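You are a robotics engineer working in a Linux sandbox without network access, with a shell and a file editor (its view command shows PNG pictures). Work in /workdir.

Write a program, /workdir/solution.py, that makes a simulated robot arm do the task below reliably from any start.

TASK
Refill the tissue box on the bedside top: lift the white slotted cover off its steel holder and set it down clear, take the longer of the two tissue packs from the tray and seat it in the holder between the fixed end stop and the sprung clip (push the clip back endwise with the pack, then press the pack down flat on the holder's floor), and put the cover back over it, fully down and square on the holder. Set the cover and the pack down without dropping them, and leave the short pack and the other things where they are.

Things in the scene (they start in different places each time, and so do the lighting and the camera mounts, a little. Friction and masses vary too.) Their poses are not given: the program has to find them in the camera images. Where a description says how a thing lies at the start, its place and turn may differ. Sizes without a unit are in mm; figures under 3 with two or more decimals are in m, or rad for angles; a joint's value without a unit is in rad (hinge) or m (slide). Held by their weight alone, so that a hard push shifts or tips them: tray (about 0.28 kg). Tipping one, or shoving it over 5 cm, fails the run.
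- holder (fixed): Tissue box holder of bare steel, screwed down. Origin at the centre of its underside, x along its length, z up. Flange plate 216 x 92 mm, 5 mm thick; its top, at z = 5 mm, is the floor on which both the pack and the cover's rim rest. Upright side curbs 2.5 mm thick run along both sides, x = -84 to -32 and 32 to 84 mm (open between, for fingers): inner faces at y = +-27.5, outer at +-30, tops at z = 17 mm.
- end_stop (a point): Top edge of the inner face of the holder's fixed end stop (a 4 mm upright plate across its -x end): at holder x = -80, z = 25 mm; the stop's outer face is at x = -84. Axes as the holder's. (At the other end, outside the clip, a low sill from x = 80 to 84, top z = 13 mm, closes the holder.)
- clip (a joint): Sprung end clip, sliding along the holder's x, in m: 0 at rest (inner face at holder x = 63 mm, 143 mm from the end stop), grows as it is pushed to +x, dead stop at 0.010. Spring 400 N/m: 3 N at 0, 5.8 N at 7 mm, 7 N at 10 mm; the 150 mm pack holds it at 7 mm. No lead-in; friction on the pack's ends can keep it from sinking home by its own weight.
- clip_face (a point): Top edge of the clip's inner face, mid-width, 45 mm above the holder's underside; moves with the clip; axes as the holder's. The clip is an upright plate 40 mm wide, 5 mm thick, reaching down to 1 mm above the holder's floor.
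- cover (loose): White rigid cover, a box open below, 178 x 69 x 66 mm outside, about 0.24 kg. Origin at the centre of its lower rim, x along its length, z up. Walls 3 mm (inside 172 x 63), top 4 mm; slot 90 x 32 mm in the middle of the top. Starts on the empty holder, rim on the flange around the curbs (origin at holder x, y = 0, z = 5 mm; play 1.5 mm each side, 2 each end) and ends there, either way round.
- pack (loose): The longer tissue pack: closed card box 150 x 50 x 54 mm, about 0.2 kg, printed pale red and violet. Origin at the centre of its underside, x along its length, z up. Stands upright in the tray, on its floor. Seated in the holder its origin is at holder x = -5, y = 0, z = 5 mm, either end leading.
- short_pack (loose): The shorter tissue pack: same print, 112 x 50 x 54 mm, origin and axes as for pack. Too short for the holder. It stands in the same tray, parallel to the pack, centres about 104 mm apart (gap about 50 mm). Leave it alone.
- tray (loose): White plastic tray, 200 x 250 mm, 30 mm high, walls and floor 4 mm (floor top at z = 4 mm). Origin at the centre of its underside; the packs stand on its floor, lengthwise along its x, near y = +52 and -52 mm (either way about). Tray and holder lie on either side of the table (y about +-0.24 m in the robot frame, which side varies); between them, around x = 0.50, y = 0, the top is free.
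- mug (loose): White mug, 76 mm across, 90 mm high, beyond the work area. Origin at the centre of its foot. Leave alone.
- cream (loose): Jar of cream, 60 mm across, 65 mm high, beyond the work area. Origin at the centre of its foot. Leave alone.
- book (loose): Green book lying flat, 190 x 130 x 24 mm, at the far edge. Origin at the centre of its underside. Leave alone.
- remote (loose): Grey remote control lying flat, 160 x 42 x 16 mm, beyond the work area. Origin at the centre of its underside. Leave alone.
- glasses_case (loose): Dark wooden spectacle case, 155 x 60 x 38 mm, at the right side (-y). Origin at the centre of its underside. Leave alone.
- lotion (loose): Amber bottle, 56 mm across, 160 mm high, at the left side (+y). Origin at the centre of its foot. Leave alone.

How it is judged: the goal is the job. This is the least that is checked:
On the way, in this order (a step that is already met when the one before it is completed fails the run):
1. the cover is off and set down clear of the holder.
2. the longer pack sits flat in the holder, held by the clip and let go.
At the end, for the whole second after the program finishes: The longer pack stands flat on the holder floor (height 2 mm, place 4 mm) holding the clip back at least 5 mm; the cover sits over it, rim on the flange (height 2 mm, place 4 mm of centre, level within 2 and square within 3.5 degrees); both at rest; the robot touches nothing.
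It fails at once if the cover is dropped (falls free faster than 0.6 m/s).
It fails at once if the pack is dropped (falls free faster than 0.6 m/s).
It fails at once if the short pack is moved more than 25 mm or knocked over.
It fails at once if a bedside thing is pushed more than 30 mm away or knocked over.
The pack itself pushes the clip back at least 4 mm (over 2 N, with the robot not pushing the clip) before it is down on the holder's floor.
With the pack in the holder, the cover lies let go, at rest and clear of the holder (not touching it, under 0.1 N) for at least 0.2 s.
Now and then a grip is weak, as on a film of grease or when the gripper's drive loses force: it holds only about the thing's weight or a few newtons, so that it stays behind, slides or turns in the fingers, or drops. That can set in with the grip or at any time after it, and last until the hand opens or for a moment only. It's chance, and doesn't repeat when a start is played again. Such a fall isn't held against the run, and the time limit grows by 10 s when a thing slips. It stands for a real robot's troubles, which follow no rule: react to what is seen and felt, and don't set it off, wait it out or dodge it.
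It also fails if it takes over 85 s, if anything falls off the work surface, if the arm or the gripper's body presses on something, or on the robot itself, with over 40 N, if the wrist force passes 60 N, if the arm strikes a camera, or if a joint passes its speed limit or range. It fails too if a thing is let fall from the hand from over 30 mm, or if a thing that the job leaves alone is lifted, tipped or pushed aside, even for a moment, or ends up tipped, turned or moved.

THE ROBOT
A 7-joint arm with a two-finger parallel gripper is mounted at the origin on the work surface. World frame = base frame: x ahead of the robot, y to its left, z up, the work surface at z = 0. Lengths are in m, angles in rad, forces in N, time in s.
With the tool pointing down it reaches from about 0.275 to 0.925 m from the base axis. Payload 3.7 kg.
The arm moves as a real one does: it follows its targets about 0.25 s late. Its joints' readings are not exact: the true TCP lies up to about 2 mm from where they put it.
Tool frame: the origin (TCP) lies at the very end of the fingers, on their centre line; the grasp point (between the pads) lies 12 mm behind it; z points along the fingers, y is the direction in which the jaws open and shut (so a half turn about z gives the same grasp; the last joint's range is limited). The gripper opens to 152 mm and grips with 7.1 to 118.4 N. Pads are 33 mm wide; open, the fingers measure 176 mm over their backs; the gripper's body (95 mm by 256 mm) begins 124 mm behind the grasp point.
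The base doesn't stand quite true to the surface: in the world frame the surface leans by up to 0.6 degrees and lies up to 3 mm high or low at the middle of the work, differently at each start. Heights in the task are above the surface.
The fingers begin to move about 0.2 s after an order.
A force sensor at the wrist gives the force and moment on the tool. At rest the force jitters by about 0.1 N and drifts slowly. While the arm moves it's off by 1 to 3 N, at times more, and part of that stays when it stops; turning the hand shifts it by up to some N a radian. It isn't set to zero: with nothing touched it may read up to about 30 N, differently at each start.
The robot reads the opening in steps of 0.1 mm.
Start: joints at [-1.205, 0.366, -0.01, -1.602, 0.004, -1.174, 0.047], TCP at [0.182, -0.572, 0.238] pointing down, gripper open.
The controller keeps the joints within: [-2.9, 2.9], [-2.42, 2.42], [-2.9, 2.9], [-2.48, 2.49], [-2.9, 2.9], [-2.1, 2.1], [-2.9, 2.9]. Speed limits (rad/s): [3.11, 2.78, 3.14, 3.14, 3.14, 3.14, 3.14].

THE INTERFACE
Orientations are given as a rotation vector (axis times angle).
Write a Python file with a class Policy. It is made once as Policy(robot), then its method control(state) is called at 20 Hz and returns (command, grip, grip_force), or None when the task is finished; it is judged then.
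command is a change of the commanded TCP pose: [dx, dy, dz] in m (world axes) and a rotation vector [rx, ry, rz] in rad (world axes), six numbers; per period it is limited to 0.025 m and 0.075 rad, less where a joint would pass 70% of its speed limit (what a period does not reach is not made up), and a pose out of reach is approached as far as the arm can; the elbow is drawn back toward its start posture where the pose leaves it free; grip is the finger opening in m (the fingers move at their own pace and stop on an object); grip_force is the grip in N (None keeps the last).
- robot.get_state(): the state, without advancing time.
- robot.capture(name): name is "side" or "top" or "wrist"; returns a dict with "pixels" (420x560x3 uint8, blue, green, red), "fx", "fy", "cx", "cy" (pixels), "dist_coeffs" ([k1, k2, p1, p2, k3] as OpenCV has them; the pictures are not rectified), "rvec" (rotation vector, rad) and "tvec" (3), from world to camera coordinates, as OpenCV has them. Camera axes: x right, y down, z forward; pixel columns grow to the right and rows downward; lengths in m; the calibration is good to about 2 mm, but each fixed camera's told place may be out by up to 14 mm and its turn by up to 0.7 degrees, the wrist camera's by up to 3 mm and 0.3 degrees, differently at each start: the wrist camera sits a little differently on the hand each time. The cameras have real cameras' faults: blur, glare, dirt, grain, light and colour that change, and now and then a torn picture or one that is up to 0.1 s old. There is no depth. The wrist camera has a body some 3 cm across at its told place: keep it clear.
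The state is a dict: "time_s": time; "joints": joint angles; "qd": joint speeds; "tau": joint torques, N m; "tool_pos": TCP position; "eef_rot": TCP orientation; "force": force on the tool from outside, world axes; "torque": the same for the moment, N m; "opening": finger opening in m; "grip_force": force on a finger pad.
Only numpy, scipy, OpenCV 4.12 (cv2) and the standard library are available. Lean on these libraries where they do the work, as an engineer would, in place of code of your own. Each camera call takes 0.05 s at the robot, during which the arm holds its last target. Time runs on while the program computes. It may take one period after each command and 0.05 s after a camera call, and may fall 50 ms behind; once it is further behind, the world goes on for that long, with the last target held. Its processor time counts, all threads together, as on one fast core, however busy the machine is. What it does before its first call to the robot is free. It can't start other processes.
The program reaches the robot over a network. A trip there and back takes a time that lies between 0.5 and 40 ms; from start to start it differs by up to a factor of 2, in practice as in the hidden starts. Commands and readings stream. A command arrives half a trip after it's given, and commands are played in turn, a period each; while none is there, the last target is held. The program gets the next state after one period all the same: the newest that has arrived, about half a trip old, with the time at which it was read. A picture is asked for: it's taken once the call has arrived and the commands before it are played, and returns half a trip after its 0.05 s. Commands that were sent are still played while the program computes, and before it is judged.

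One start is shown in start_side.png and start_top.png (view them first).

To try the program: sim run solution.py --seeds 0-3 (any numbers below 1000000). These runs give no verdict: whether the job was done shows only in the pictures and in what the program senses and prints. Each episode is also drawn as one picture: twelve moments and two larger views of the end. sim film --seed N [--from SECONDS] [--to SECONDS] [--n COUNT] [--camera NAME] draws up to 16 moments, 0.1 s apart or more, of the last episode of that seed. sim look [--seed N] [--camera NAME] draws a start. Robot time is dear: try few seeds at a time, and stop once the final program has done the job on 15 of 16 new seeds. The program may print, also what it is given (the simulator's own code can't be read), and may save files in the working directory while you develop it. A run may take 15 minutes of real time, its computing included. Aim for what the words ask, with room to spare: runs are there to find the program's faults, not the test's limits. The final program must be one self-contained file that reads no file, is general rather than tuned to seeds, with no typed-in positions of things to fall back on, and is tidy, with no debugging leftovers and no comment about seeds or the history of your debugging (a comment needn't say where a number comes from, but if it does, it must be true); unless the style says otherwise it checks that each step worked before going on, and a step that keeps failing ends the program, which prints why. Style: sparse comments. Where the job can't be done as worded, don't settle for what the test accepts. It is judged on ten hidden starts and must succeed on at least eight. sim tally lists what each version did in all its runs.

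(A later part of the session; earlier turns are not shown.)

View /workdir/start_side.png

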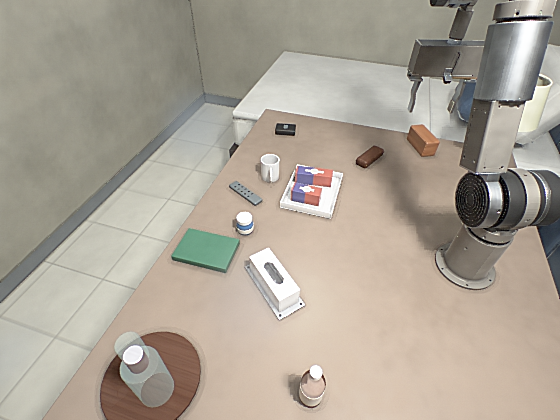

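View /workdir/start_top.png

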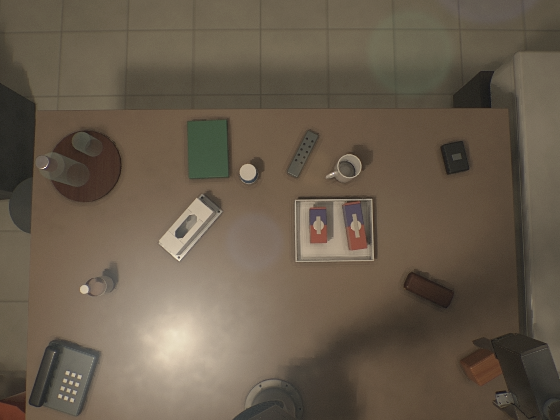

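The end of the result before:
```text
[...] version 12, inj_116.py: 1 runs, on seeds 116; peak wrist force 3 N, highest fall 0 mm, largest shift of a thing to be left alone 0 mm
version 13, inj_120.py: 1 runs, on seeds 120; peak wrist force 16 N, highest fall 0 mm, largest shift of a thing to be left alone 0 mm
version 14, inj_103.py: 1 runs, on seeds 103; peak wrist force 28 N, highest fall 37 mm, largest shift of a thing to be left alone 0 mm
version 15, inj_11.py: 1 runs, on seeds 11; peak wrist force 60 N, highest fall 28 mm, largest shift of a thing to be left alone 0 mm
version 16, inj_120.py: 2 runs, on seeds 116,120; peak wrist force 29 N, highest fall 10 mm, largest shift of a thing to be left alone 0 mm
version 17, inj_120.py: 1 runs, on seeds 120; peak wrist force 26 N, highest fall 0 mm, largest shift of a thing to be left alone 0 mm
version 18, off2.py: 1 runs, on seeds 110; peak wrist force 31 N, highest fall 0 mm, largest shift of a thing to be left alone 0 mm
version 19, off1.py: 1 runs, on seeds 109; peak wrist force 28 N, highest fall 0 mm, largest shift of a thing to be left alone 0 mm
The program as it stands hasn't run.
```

```bash
cd /workdir && sed -n 348,695p solution.py
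```

```bash
cd /workdir && sim run solution.py --seeds 200-203
```

```text
    """The held thing's pose in the tool frame, or None. The pads leave it free only in x, z and pitch.

    One picture shows well whether it has moved but less well how, so the expected pose is kept while it fits.
    """
    views, edges = [view.from_hand()], thing.held_edges
    T, kept = fit(views, LABEL if thing is PACK else edges, thing.cue, expected, (3, 1, 0, 0, 0, 0.3), (3, 2, 2))
    if abs(T - expected)[0, 3] > 0.6 * MM:
        kept = 0
    if kept > (0.6 if thing is PACK else 0.85):
        return expected
    loose = (8, 0.02, 8, 0, 8, 0.02)
    T, share = fit(views, edges, thing.cue, expected, loose)
    if share < 0.85 and kept < 0.6:
        starts = [pose(x * MM, 0, z * MM, (0, pitch * DEG, 0)) @ expected
                  for x, z, pitch in product(range(-18, 19, 6), range(-12, 37, 8), range(-24, 25, 8))]
        starts.sort(key=lambda S: -views[0].contrast(edges[::3], S, thing.cue, 4))
        T, share = best_fit(views, edges, thing.cue, [expected] + starts[:6], loose)
    if kept > max(0.3, share - 0.15):
        return expected
    if share < 0.45:
        return None
    if abs(turn_between(expected, T)[1]) < (4.5 if thing is PACK else 2) * DEG:
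        top = pose(z=thing.size[2])
        T = pose(*(T @ top - expected @ top)[:3, 3]) @ expected
        T, _ = fit(views, edges, thing.cue, T, (3, 0, 3, 0, 0, 0), (3, 2, 2))
    return T


class Policy:
    def __init__(self, robot):
        cv2.setNumThreads(1)
        self.robot = robot
        self.steps = self.refill()
        self.state = self.goal = self.home = None
        self.tools, self.goals, self.wrenches = deque(maxlen=4), deque(maxlen=6), deque(maxlen=12)
        self.sent, self.squeezes, self.grip_forces = deque(maxlen=len(RESPONSE)), deque(maxlen=9), deque(maxlen=2)
        self.opening, self.squeeze = 0.152, TOUCH_GRIP
        self.trim, self.corrector = np.zeros(6), None
        self.told_mount = self.mount = None
        self.where = {}
        self.holder = self.clip_side = self.seated_view = None
        self.held = self.in_hand = self.clear_opening = self.open_wrench = None
        self.pressed = False

    def control(self, state):
        self.state = state
        self.tools.append(pose(*state["tool_pos"], state["eef_rot"]))
        self.wrenches.append(np.r_[state["force"], state["torque"]])
        self.squeezes.append(self.squeeze)
        self.grip_forces.append(state["grip_force"])
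        if self.goal is None:
            self.goal = self.home = self.tool
            self.sent.append(self.tool)
        try:
            next(self.steps)
        except StopIteration:
            return None
        except Failure as reason:
            self.say(f"giving up: {reason}")
            return None
        self.goals.append(self.goal)
        self.sent.append(displaced(self.goal, self.trim))
        return displacement(self.sent[-2], self.sent[-1]), self.opening, self.squeeze

    def say(self, text):
        print(f"{self.state['time_s']:5.1f} s  {text}")

    @property
    def tool(self):
        return self.tools[-1]

    # Motion

    def tick(self):
        self.trim = self.corrector() if self.corrector else 0.75 * self.trim
        yield
        if self.held and self.state["opening"] < self.held.size[1] - 6 * MM:
            raise Lost

    def free_corrector(self):
        """Doubles sideways errors, so that stuck joints break free sooner."""
        error = np.clip((self.goals[0] - self.tool)[:2, 3], -1.2 * MM, 1.2 * MM)
        return 0.75 * self.trim + 0.25 * np.r_[error, 0, 0, 0, 0]

    def contact_corrector(self):
        """In contact the arm does not make up what joint friction takes; this adds the shortfall."""
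        shortfall = RESPONSE @ [displacement(self.tool, sent) for sent in reversed(self.sent)]
        limit = np.repeat([14 * MM, 2.5 * DEG], 3)
        return np.clip(shortfall, -limit, limit)

    def move(self, target, speed=0.42, ramp=0.3):
        start = self.goal
        change = displacement(start, target)
        nearest = min(0.33, norm(start[:2, 3]), norm(target[:2, 3]))
        wrist_turn = abs(change[5] - 1.3 * (bearing_of(target) - bearing_of(start)))
        duration = max(norm(change[:3]) / speed, norm(change[3:]) / 1.35, wrist_turn / 1.8) + ramp
        t = np.arange(0, duration, PERIOD) + PERIOD / 2
        pace = np.minimum(np.minimum(t, t[::-1]), ramp)
        for s in np.cumsum(pace) / pace.sum():
            self.goal = displaced(start, s * change)
            self.goal[:2, 3] *= max(1, nearest / norm(self.goal[:2, 3]))
            yield from self.tick()

    def settle(self, within, speed=np.inf, axes=(1, 1, 1), timeout=1.5):
        for _ in range(int(timeout / PERIOD)):
            moved = displacement(self.tools[-3], self.tool)
            still = norm(moved[:3]) + 0.1 * norm(moved[3:]) < speed * 2 * PERIOD
            if still and norm((self.goal - self.tool)[:3, 3] * axes) < within:
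                return
            yield from self.tick()

    def rise(self, z):
        """Go straight up, gently at first: the joints break free one by one, which swings the hand."""
        if self.goal[2, 3] < z - 10 * MM:
            yield from self.move(pose(z=6 * MM) @ self.goal, 20 * MM, 0.05)
            yield from self.move(at_height(self.goal, z), 0.18, 0.45)
            yield from self.settle(20 * MM)

    def rest_wrench(self):
        return np.median(list(self.wrenches)[-5:], axis=0)

    def lower(self, z, rest, speed=12 * MM, force=CONTACT_FORCE):
        """Sink to z or until something pushes back; returns whether it did."""
        waited = 0
        while waited < 14 and self.tool[2, 3] > z + MM:
            waited += self.goal[2, 3] <= z + 1e-6
            self.goal = at_height(self.goal, max(z, self.goal[2, 3] - speed * PERIOD))
            yield from self.tick()
            if self.wrenches[-1][2] - rest[2] > force:
                self.goal = at_height(self.goal, self.tool[2, 3] - 0.5 * MM)
                return True
        return False

    def contact_point(self, rest, z):
        """Where on the level z the force now felt acts, in the holder's frame."""
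        force, torque = np.split(self.wrenches[-1] - rest, 2)
        if force[2] < 4:
            return np.zeros(3)
        point = transform(self.tool, SENSOR) + np.cross(force, torque) / (force @ force)
        return transform(inv(self.holder), point + force * (self.holder[2, 3] + z - point[2]) / force[2])

    def release(self):
        self.held = self.corrector = None
        self.opening = self.clear_opening
        for _ in range(30):
            yield from self.tick()
            if self.state["opening"] > self.opening - 6 * MM:
                return
        raise Failure("the fingers do not open")

    # Seeing

    def look(self, camera="wrist", count=3):
        view = View([self.robot.capture(camera) for _ in range(count)])
        if camera == "wrist" and self.mount is not None:
            self.remount(view)
        return view

    def remount(self, view):
        view.tool = inv(view.to_camera) @ self.told_mount
        view.to_camera = self.mount @ inv(view.tool)
        view.hidden[BODY_ROW:] = 1
        for side in (-1, 1):
            finger = [(x, side * (self.state["opening"] / 2 / MM + y), z)
                      for x in (-17, 17) for y, z in ((0, 0), (12, 0), (0, -45), (35, -110), (10, -110))]
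            view.hide(transform(view.tool, np.array(finger) * MM))

    def calibrate(self, views):
        """Correct the wrist camera's told mount by where it sees the finger pads."""
        views = [copy(view) for view in views]
        for view in views:
            view.to_camera = self.told_mount
        pads = pad_edges(self.state["opening"])
        guess = max((pose(x * MM, y * MM) for x, y in product(np.arange(-4.5, 5, 1.5), repeat=2)),
                    key=lambda T: sum(view.contrast(pads, T) for view in views))
        shift, share = fit(views, pads, whiteness, guess, (3, 3, 2, 0, 0, 0.1), (3, 2.5, 2, 2))
        self.mount = self.told_mount @ shift if share > 0.4 else self.told_mount

    def survey(self):
        around, yaws = FREE_CENTRE + [0, 0, FLOOR], np.arange(0, 360, 7.5) * DEG
        for camera in ("top", "top", "side", "side"):
            view = self.look(camera)
            either, _ = view.search(PACK, around, 0.5, yaws[::2], 7 * MM)
            pack, short, score = find_packs(view, either[:3, 3], 0.14, fan(either, 45, 7.5, True), 4 * MM)
            if score > 0.6:
                break
        else:
            raise Failure("the fixed cameras do not show the packs")
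        tray, _ = view.search(TRAY, np.r_[(pack + short)[:2, 3] / 2, 0], 30 * MM, fan(short, 30, 2), 3 * MM)
        covers = []
        for camera in ("top", "side"):
            covers.append(self.look(camera).search(COVER, around, 0.45, yaws[:24], 5 * MM, [(tray, 0.22)]))
            if covers[-1][1] > 0.6:
                break
        cover, score = max(covers, key=lambda found: found[1])
        if score < 0.35:
            raise Failure("the fixed cameras do not show the cover")
        self.where = {PACK: pack, SHORT_PACK: short, TRAY: tray, COVER: cover}

    def view_from_above(self, T, height, ahead=15 * MM, aside=0.0):
        """Bring the wrist camera over T and look."""
        camera = inv(self.told_mount)[:3, 3]
        target = level(*T[:2, 3], height, yaw_of(T)) @ pose(ahead - camera[0], aside + camera[1], turn=(np.pi, 0, 0))
        target[:2, 3] *= max(1, 0.29 / norm(target[:2, 3]))
        yield from self.rise(min(height, 0.105))
        self.opening = max(self.opening, 0.11)
        yield from self.move(target)
        yield from self.settle(5 * MM)
        return self.look()

    def measure(self, view, thing, guess, radius):
        """Pose of a thing that stands level near the guess, or None."""
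        if radius:
            guess, _ = view.search(thing, guess[:3, 3], radius, fan(guess, 15, 3, thing is PACK))
        guess = facing(level(*guess[:3, 3], yaw_of(guess)), yaw_of(view.tool))
        T, share = fit([view], thing.edges, thing.cue, guess, (5, 5, 5, 0, 0, 3))
        leaning, rival = fit([view], thing.edges, thing.cue, T, (5, 5, 5, 0, 5, 3), (4, 3, 2, 2))
        if share < 0.5 or (tilt_of(leaning) > (5.5 if thing is PACK else 4) * DEG and rival > share):
            return None
        if thing is PACK:
            exact, share = fit([view], LABEL, magenta, T, (2, 2, 3, 0, 0, 0), (3, 2, 2))
            T = exact if share > 0.7 else T
        return T

    def locate(self, thing):
        guess = facing(self.where[thing], yaw_of(self.goal))
        if np.cos(yaw_of(guess) - bearing_of(guess)) < -0.5:
            guess = facing(guess, bearing_of(guess))
        view = yield from self.view_from_above(guess, 0.12)
        T = self.measure(view, thing, guess, 0)
        if T is None:
            T = self.measure(self.look(), thing, guess, 15 * MM)
        self.where[thing] = T if T is not None else (yield from self.hunt(thing))

    def hunt(self, thing):
        """Find a thing that has fallen and may lean on something, from two viewpoints."""
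        yaws = np.arange(0, 360 if thing is PACK else 180, 10) * DEG
        avoid = [(self.where[SHORT_PACK], 35 * MM)]
        guess = level(*self.where[thing][:2, 3], 10 * MM, yaw_of(self.goal))
        for wide in (False, True):
            if wide:
                yield from self.rise(0.2)
                yield from self.move(self.home)
                yield from self.settle(30 * MM)
                guess, _ = self.look("top").search(thing, FREE_CENTRE + [0, 0, FLOOR], 0.45, yaws, 5 * MM, avoid)
            else:
                view = yield from self.view_from_above(guess, 0.2)
                guess, _ = view.search(thing, guess[:3, 3], 0.14, yaws, 4 * MM, avoid)
            guess = facing(guess, (yaw_of(self.holder) + bearing_of(guess)) / 2)
            first = yield from self.view_from_above(guess, 0.16)
            starts = [first.search(thing, np.r_[guess[:2, 3], z * MM], 25 * MM, fan(guess, 9, 3, thing is PACK), 3 * MM)
                      for z in (0, 15, 30, 50)]
            middle = facing(max(starts, key=lambda s: s[1])[0], yaw_of(guess)) @ pose(z=thing.size[2])
            leans = [middle @ pose(turn=(0, a * DEG, 0)) @ pose(z=-thing.size[2]) for a in (0, -10, 10, -20, 20)]
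            T, share = best_fit([first], thing.edges, thing.cue, leans, (8, 8, 15, 5, 10, 4))
            if share > 0.45:
                second = yield from self.view_from_above(T, 0.15, 55 * MM, 22 * MM)
                T, share = fit([first, second], thing.edges, thing.cue, T, (8, 8, 15, 8, 8, 4))
            if share > 0.55:
                top = T @ pose(z=thing.size[2])
                roll, pitch, yaw = Rotation.from_matrix(T[:3, :3]).as_euler("xyz")
                angles = roll * (abs(roll) > 5 * DEG), pitch * (abs(pitch) > 1.2 * DEG), yaw
                top[:3, :3] = Rotation.from_euler("xyz", angles).as_matrix()
                return top @ pose(z=-thing.size[2])
        raise Failure(f"the {thing.name} cannot be found standing upright")

    def find_holder(self, start_view):
        """Measure the holder under its cover; on the way, calibrate the wrist camera."""
        rough = facing(self.where[COVER], bearing_of(self.where[COVER]) / 2)
        for aside in (0, 30 * MM, -30 * MM):
            view = yield from self.view_from_above(rough, 0.15, aside=aside)
            if self.mount is None:
                self.calibrate([start_view, view])
                self.remount(view)
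            guess, _ = view.search(COVER, rough[:3, 3], 50 * MM, fan(rough, 12, 1.5))
            for end in (1, -1):
                view = yield from self.view_from_above(guess, 0.11, end * 85 * MM, aside / 2)
                self.holder = find_screws(view, guess @ pose(z=-FLOOR), end)
                if self.holder is not None:
                    self.where[COVER] = self.holder @ pose(z=FLOOR)
                    self.shift_estimates((PACK, SHORT_PACK, TRAY), self.where[COVER] - rough)
                    return
        raise Failure("the wrist camera does not show the cover on its holder")

    def measure_holder(self):
        """Look straight down on each end of the bare holder, for its exact place and the end that has the clip."""
        evidence = np.zeros(2)
        for height, aside in ((0.105, 0), (0.125, 20 * MM), (0.125, -20 * MM)):
            for end, (ahead, yaw) in enumerate(((-65 * MM, np.pi), (65 * MM, 0))):
                view = yield from self.view_from_above(self.holder, height, ahead, aside)
                T, _ = fit([view], SCREWS, whiteness, self.holder, (2, 2, 0, 0, 0, 0), (4, 3, 2, 2))
                evidence[end] += sum(view.contrast(part, T @ level(0, 0, 0, yaw), span=1) for part in CLIP)
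            if evidence.max() > 1.25 * evidence.min():
                break
        else:
            raise Failure("the holder's clip cannot be made out")
        self.clip_side = 1 if evidence[1] > evidence[0] else -1
        # The picture from the first grip was taken where the hand must return to, so the arm's errors cancel.
        for source, edges, turn in ((view, FLANGE, 1), (view, SCREWS, 0), (self.seated_view, SCREWS, 0)):
            T, share = fit([source], edges, whiteness, self.holder, (1, 1, 0, 0, 0, turn), (3, 2.5, 2, 2))
            if share > 0.65 and norm((T - self.holder)[:3, 3]) < 2 * MM:
                self.holder = T

    def shift_estimates(self, things, error):
        self.where.update({thing: pose(*error[:3, 3]) @ self.where[thing] for thing in things})

    def measure_packs(self):
        guess = facing(self.where[PACK], bearing_of(self.where[PACK]))
        for height, ahead in ((0.15, 15 * MM), (0.17, 50 * MM), (0.19, -20 * MM)):
            view = yield from self.view_from_above(guess, height, ahead)
            pack = self.measure(view, PACK, guess, 45 * MM)
            if pack is not None:
                break
        else:
            raise Failure("the wrist camera does not show the long pack")
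        self.shift_estimates((SHORT_PACK, TRAY), pack - guess)
        short = self.where[SHORT_PACK]
        self.where[SHORT_PACK], _ = view.search(SHORT_PACK, short[:3, 3], 8 * MM, fan(short, 6, 3))
        starts = [self.where[TRAY] @ pose(x * MM, y * MM) for x, y in product((0, -8, 8), repeat=2)]
        tray, share = best_fit([view], TRAY.edges, whiteness, starts, (8, 8, 2, 0, 0, 3))
        if share > 0.5:
            self.where[TRAY] = tray
        mismatch = tray[2, 3] + TRAY_FLOOR - pack[2, 3]
        self.where[PACK] = pose(z=mismatch / 2) @ pack if share > 0.9 and abs(mismatch) < 6 * MM else pack

    # Planning

    def obstacles(self, thing):
        """Everything near the work but the thing itself, as boxes (pose, size)."""
        tray = self.where[TRAY]
        boxes = [(self.where[other], other.size) for other in (COVER, PACK, SHORT_PACK) if other is not thing]
        boxes.append((self.holder, HOLDER_SIZE))
        for side in (-1, 1):
            boxes += [(tray @ pose(x=side * 0.098), (0.010, 0.256, 0.032)),
                      (tray @ pose(y=side * 0.123), (0.206, 0.010, 0.032)),
                      (self.holder @ pose(x=side * 0.058), (0.052, 0.060, CURB_TOP)),
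                      (self.holder @ pose(x=side * 0.073), (0.022, 0.050, CLIP_TOP))]
        return boxes

    def free_spot(self, thing, start):
        """A place on the free part of the top, near to start and off the pack's way if possible."""
        boxes = self.obstacles(thing) + [(self.where[TRAY], TRAY.size)]
        way = (self.holder - self.where[PACK])[:3, 3]
        lane = level(*(self.holder[:3, 3] - way / 2), np.arctan2(way[1], way[0])), (norm(way), 0.16)
        outline = np.array([(x, y, 0) for x in np.linspace(-0.5, 0.5, 7) for y in (-0.5, 0.5)]
                           + [(0, -0.9, 0), (0, 0.9, 0)]) * thing.size
        places = FREE_CENTRE + list(product(np.arange(-0.14, 0.07, 0.01), np.arange(-0.12, 0.125, 0.01), [0]))
        places[:, 2] = self.holder[2, 3]
```

```text
seed 200: ran (49.33 s, 0.34 s of it while the program computed)
  peaks (forces smoothed over 0.04 s; joint_speed as a share of its limit): {'wrist_N': 22.65, 'joint_speed': 0.21}
  printed:
     14.3 s  the cover is off
     34.9 s  the pack is seated
     48.0 s  the cover is back on
seed 201: ran (49.64 s, 0.37 s of it while the program computed)
  peaks (forces smoothed over 0.04 s; joint_speed as a share of its limit): {'wrist_N': 25.57, 'joint_speed': 0.22}
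  printed:
     14.7 s  the cover is off
     35.4 s  the pack is seated
     48.3 s  the cover is back on
seed 202: ran (50.28 s, 0.39 s of it while the program computed)
  peaks (forces smoothed over 0.04 s; joint_speed as a share of its limit): {'wrist_N': 24.94, 'joint_speed': 0.55}
  printed:
     14.6 s  the cover is off
     36.0 s  the pack is seated
     49.0 s  the cover is back on
seed 203: ran (47.36 s, 0.41 s of it while the program computed)
  peaks (forces smoothed over 0.04 s; joint_speed as a share of its limit): {'wrist_N': 23.72, 'joint_speed': 0.25}
  printed:
     14.3 s  the cover is off
     33.7 s  the pack is seated
     46.0 s  the cover is back on
seed 200 drawn, picture: /workdir/pics/film_31_200.png
seed 201 drawn, picture: /workdir/pics/film_31_201.png
seed 202 drawn, picture: /workdir/pics/film_31_202.png
seed 203 drawn, picture: /workdir/pics/film_31_203.png
4 run
```

View /workdir/pics/film_31_200.png

View /workdir/pics/film_31_201.png

View /workdir/pics/film_31_202.png

View /workdir/pics/film_31_203.png

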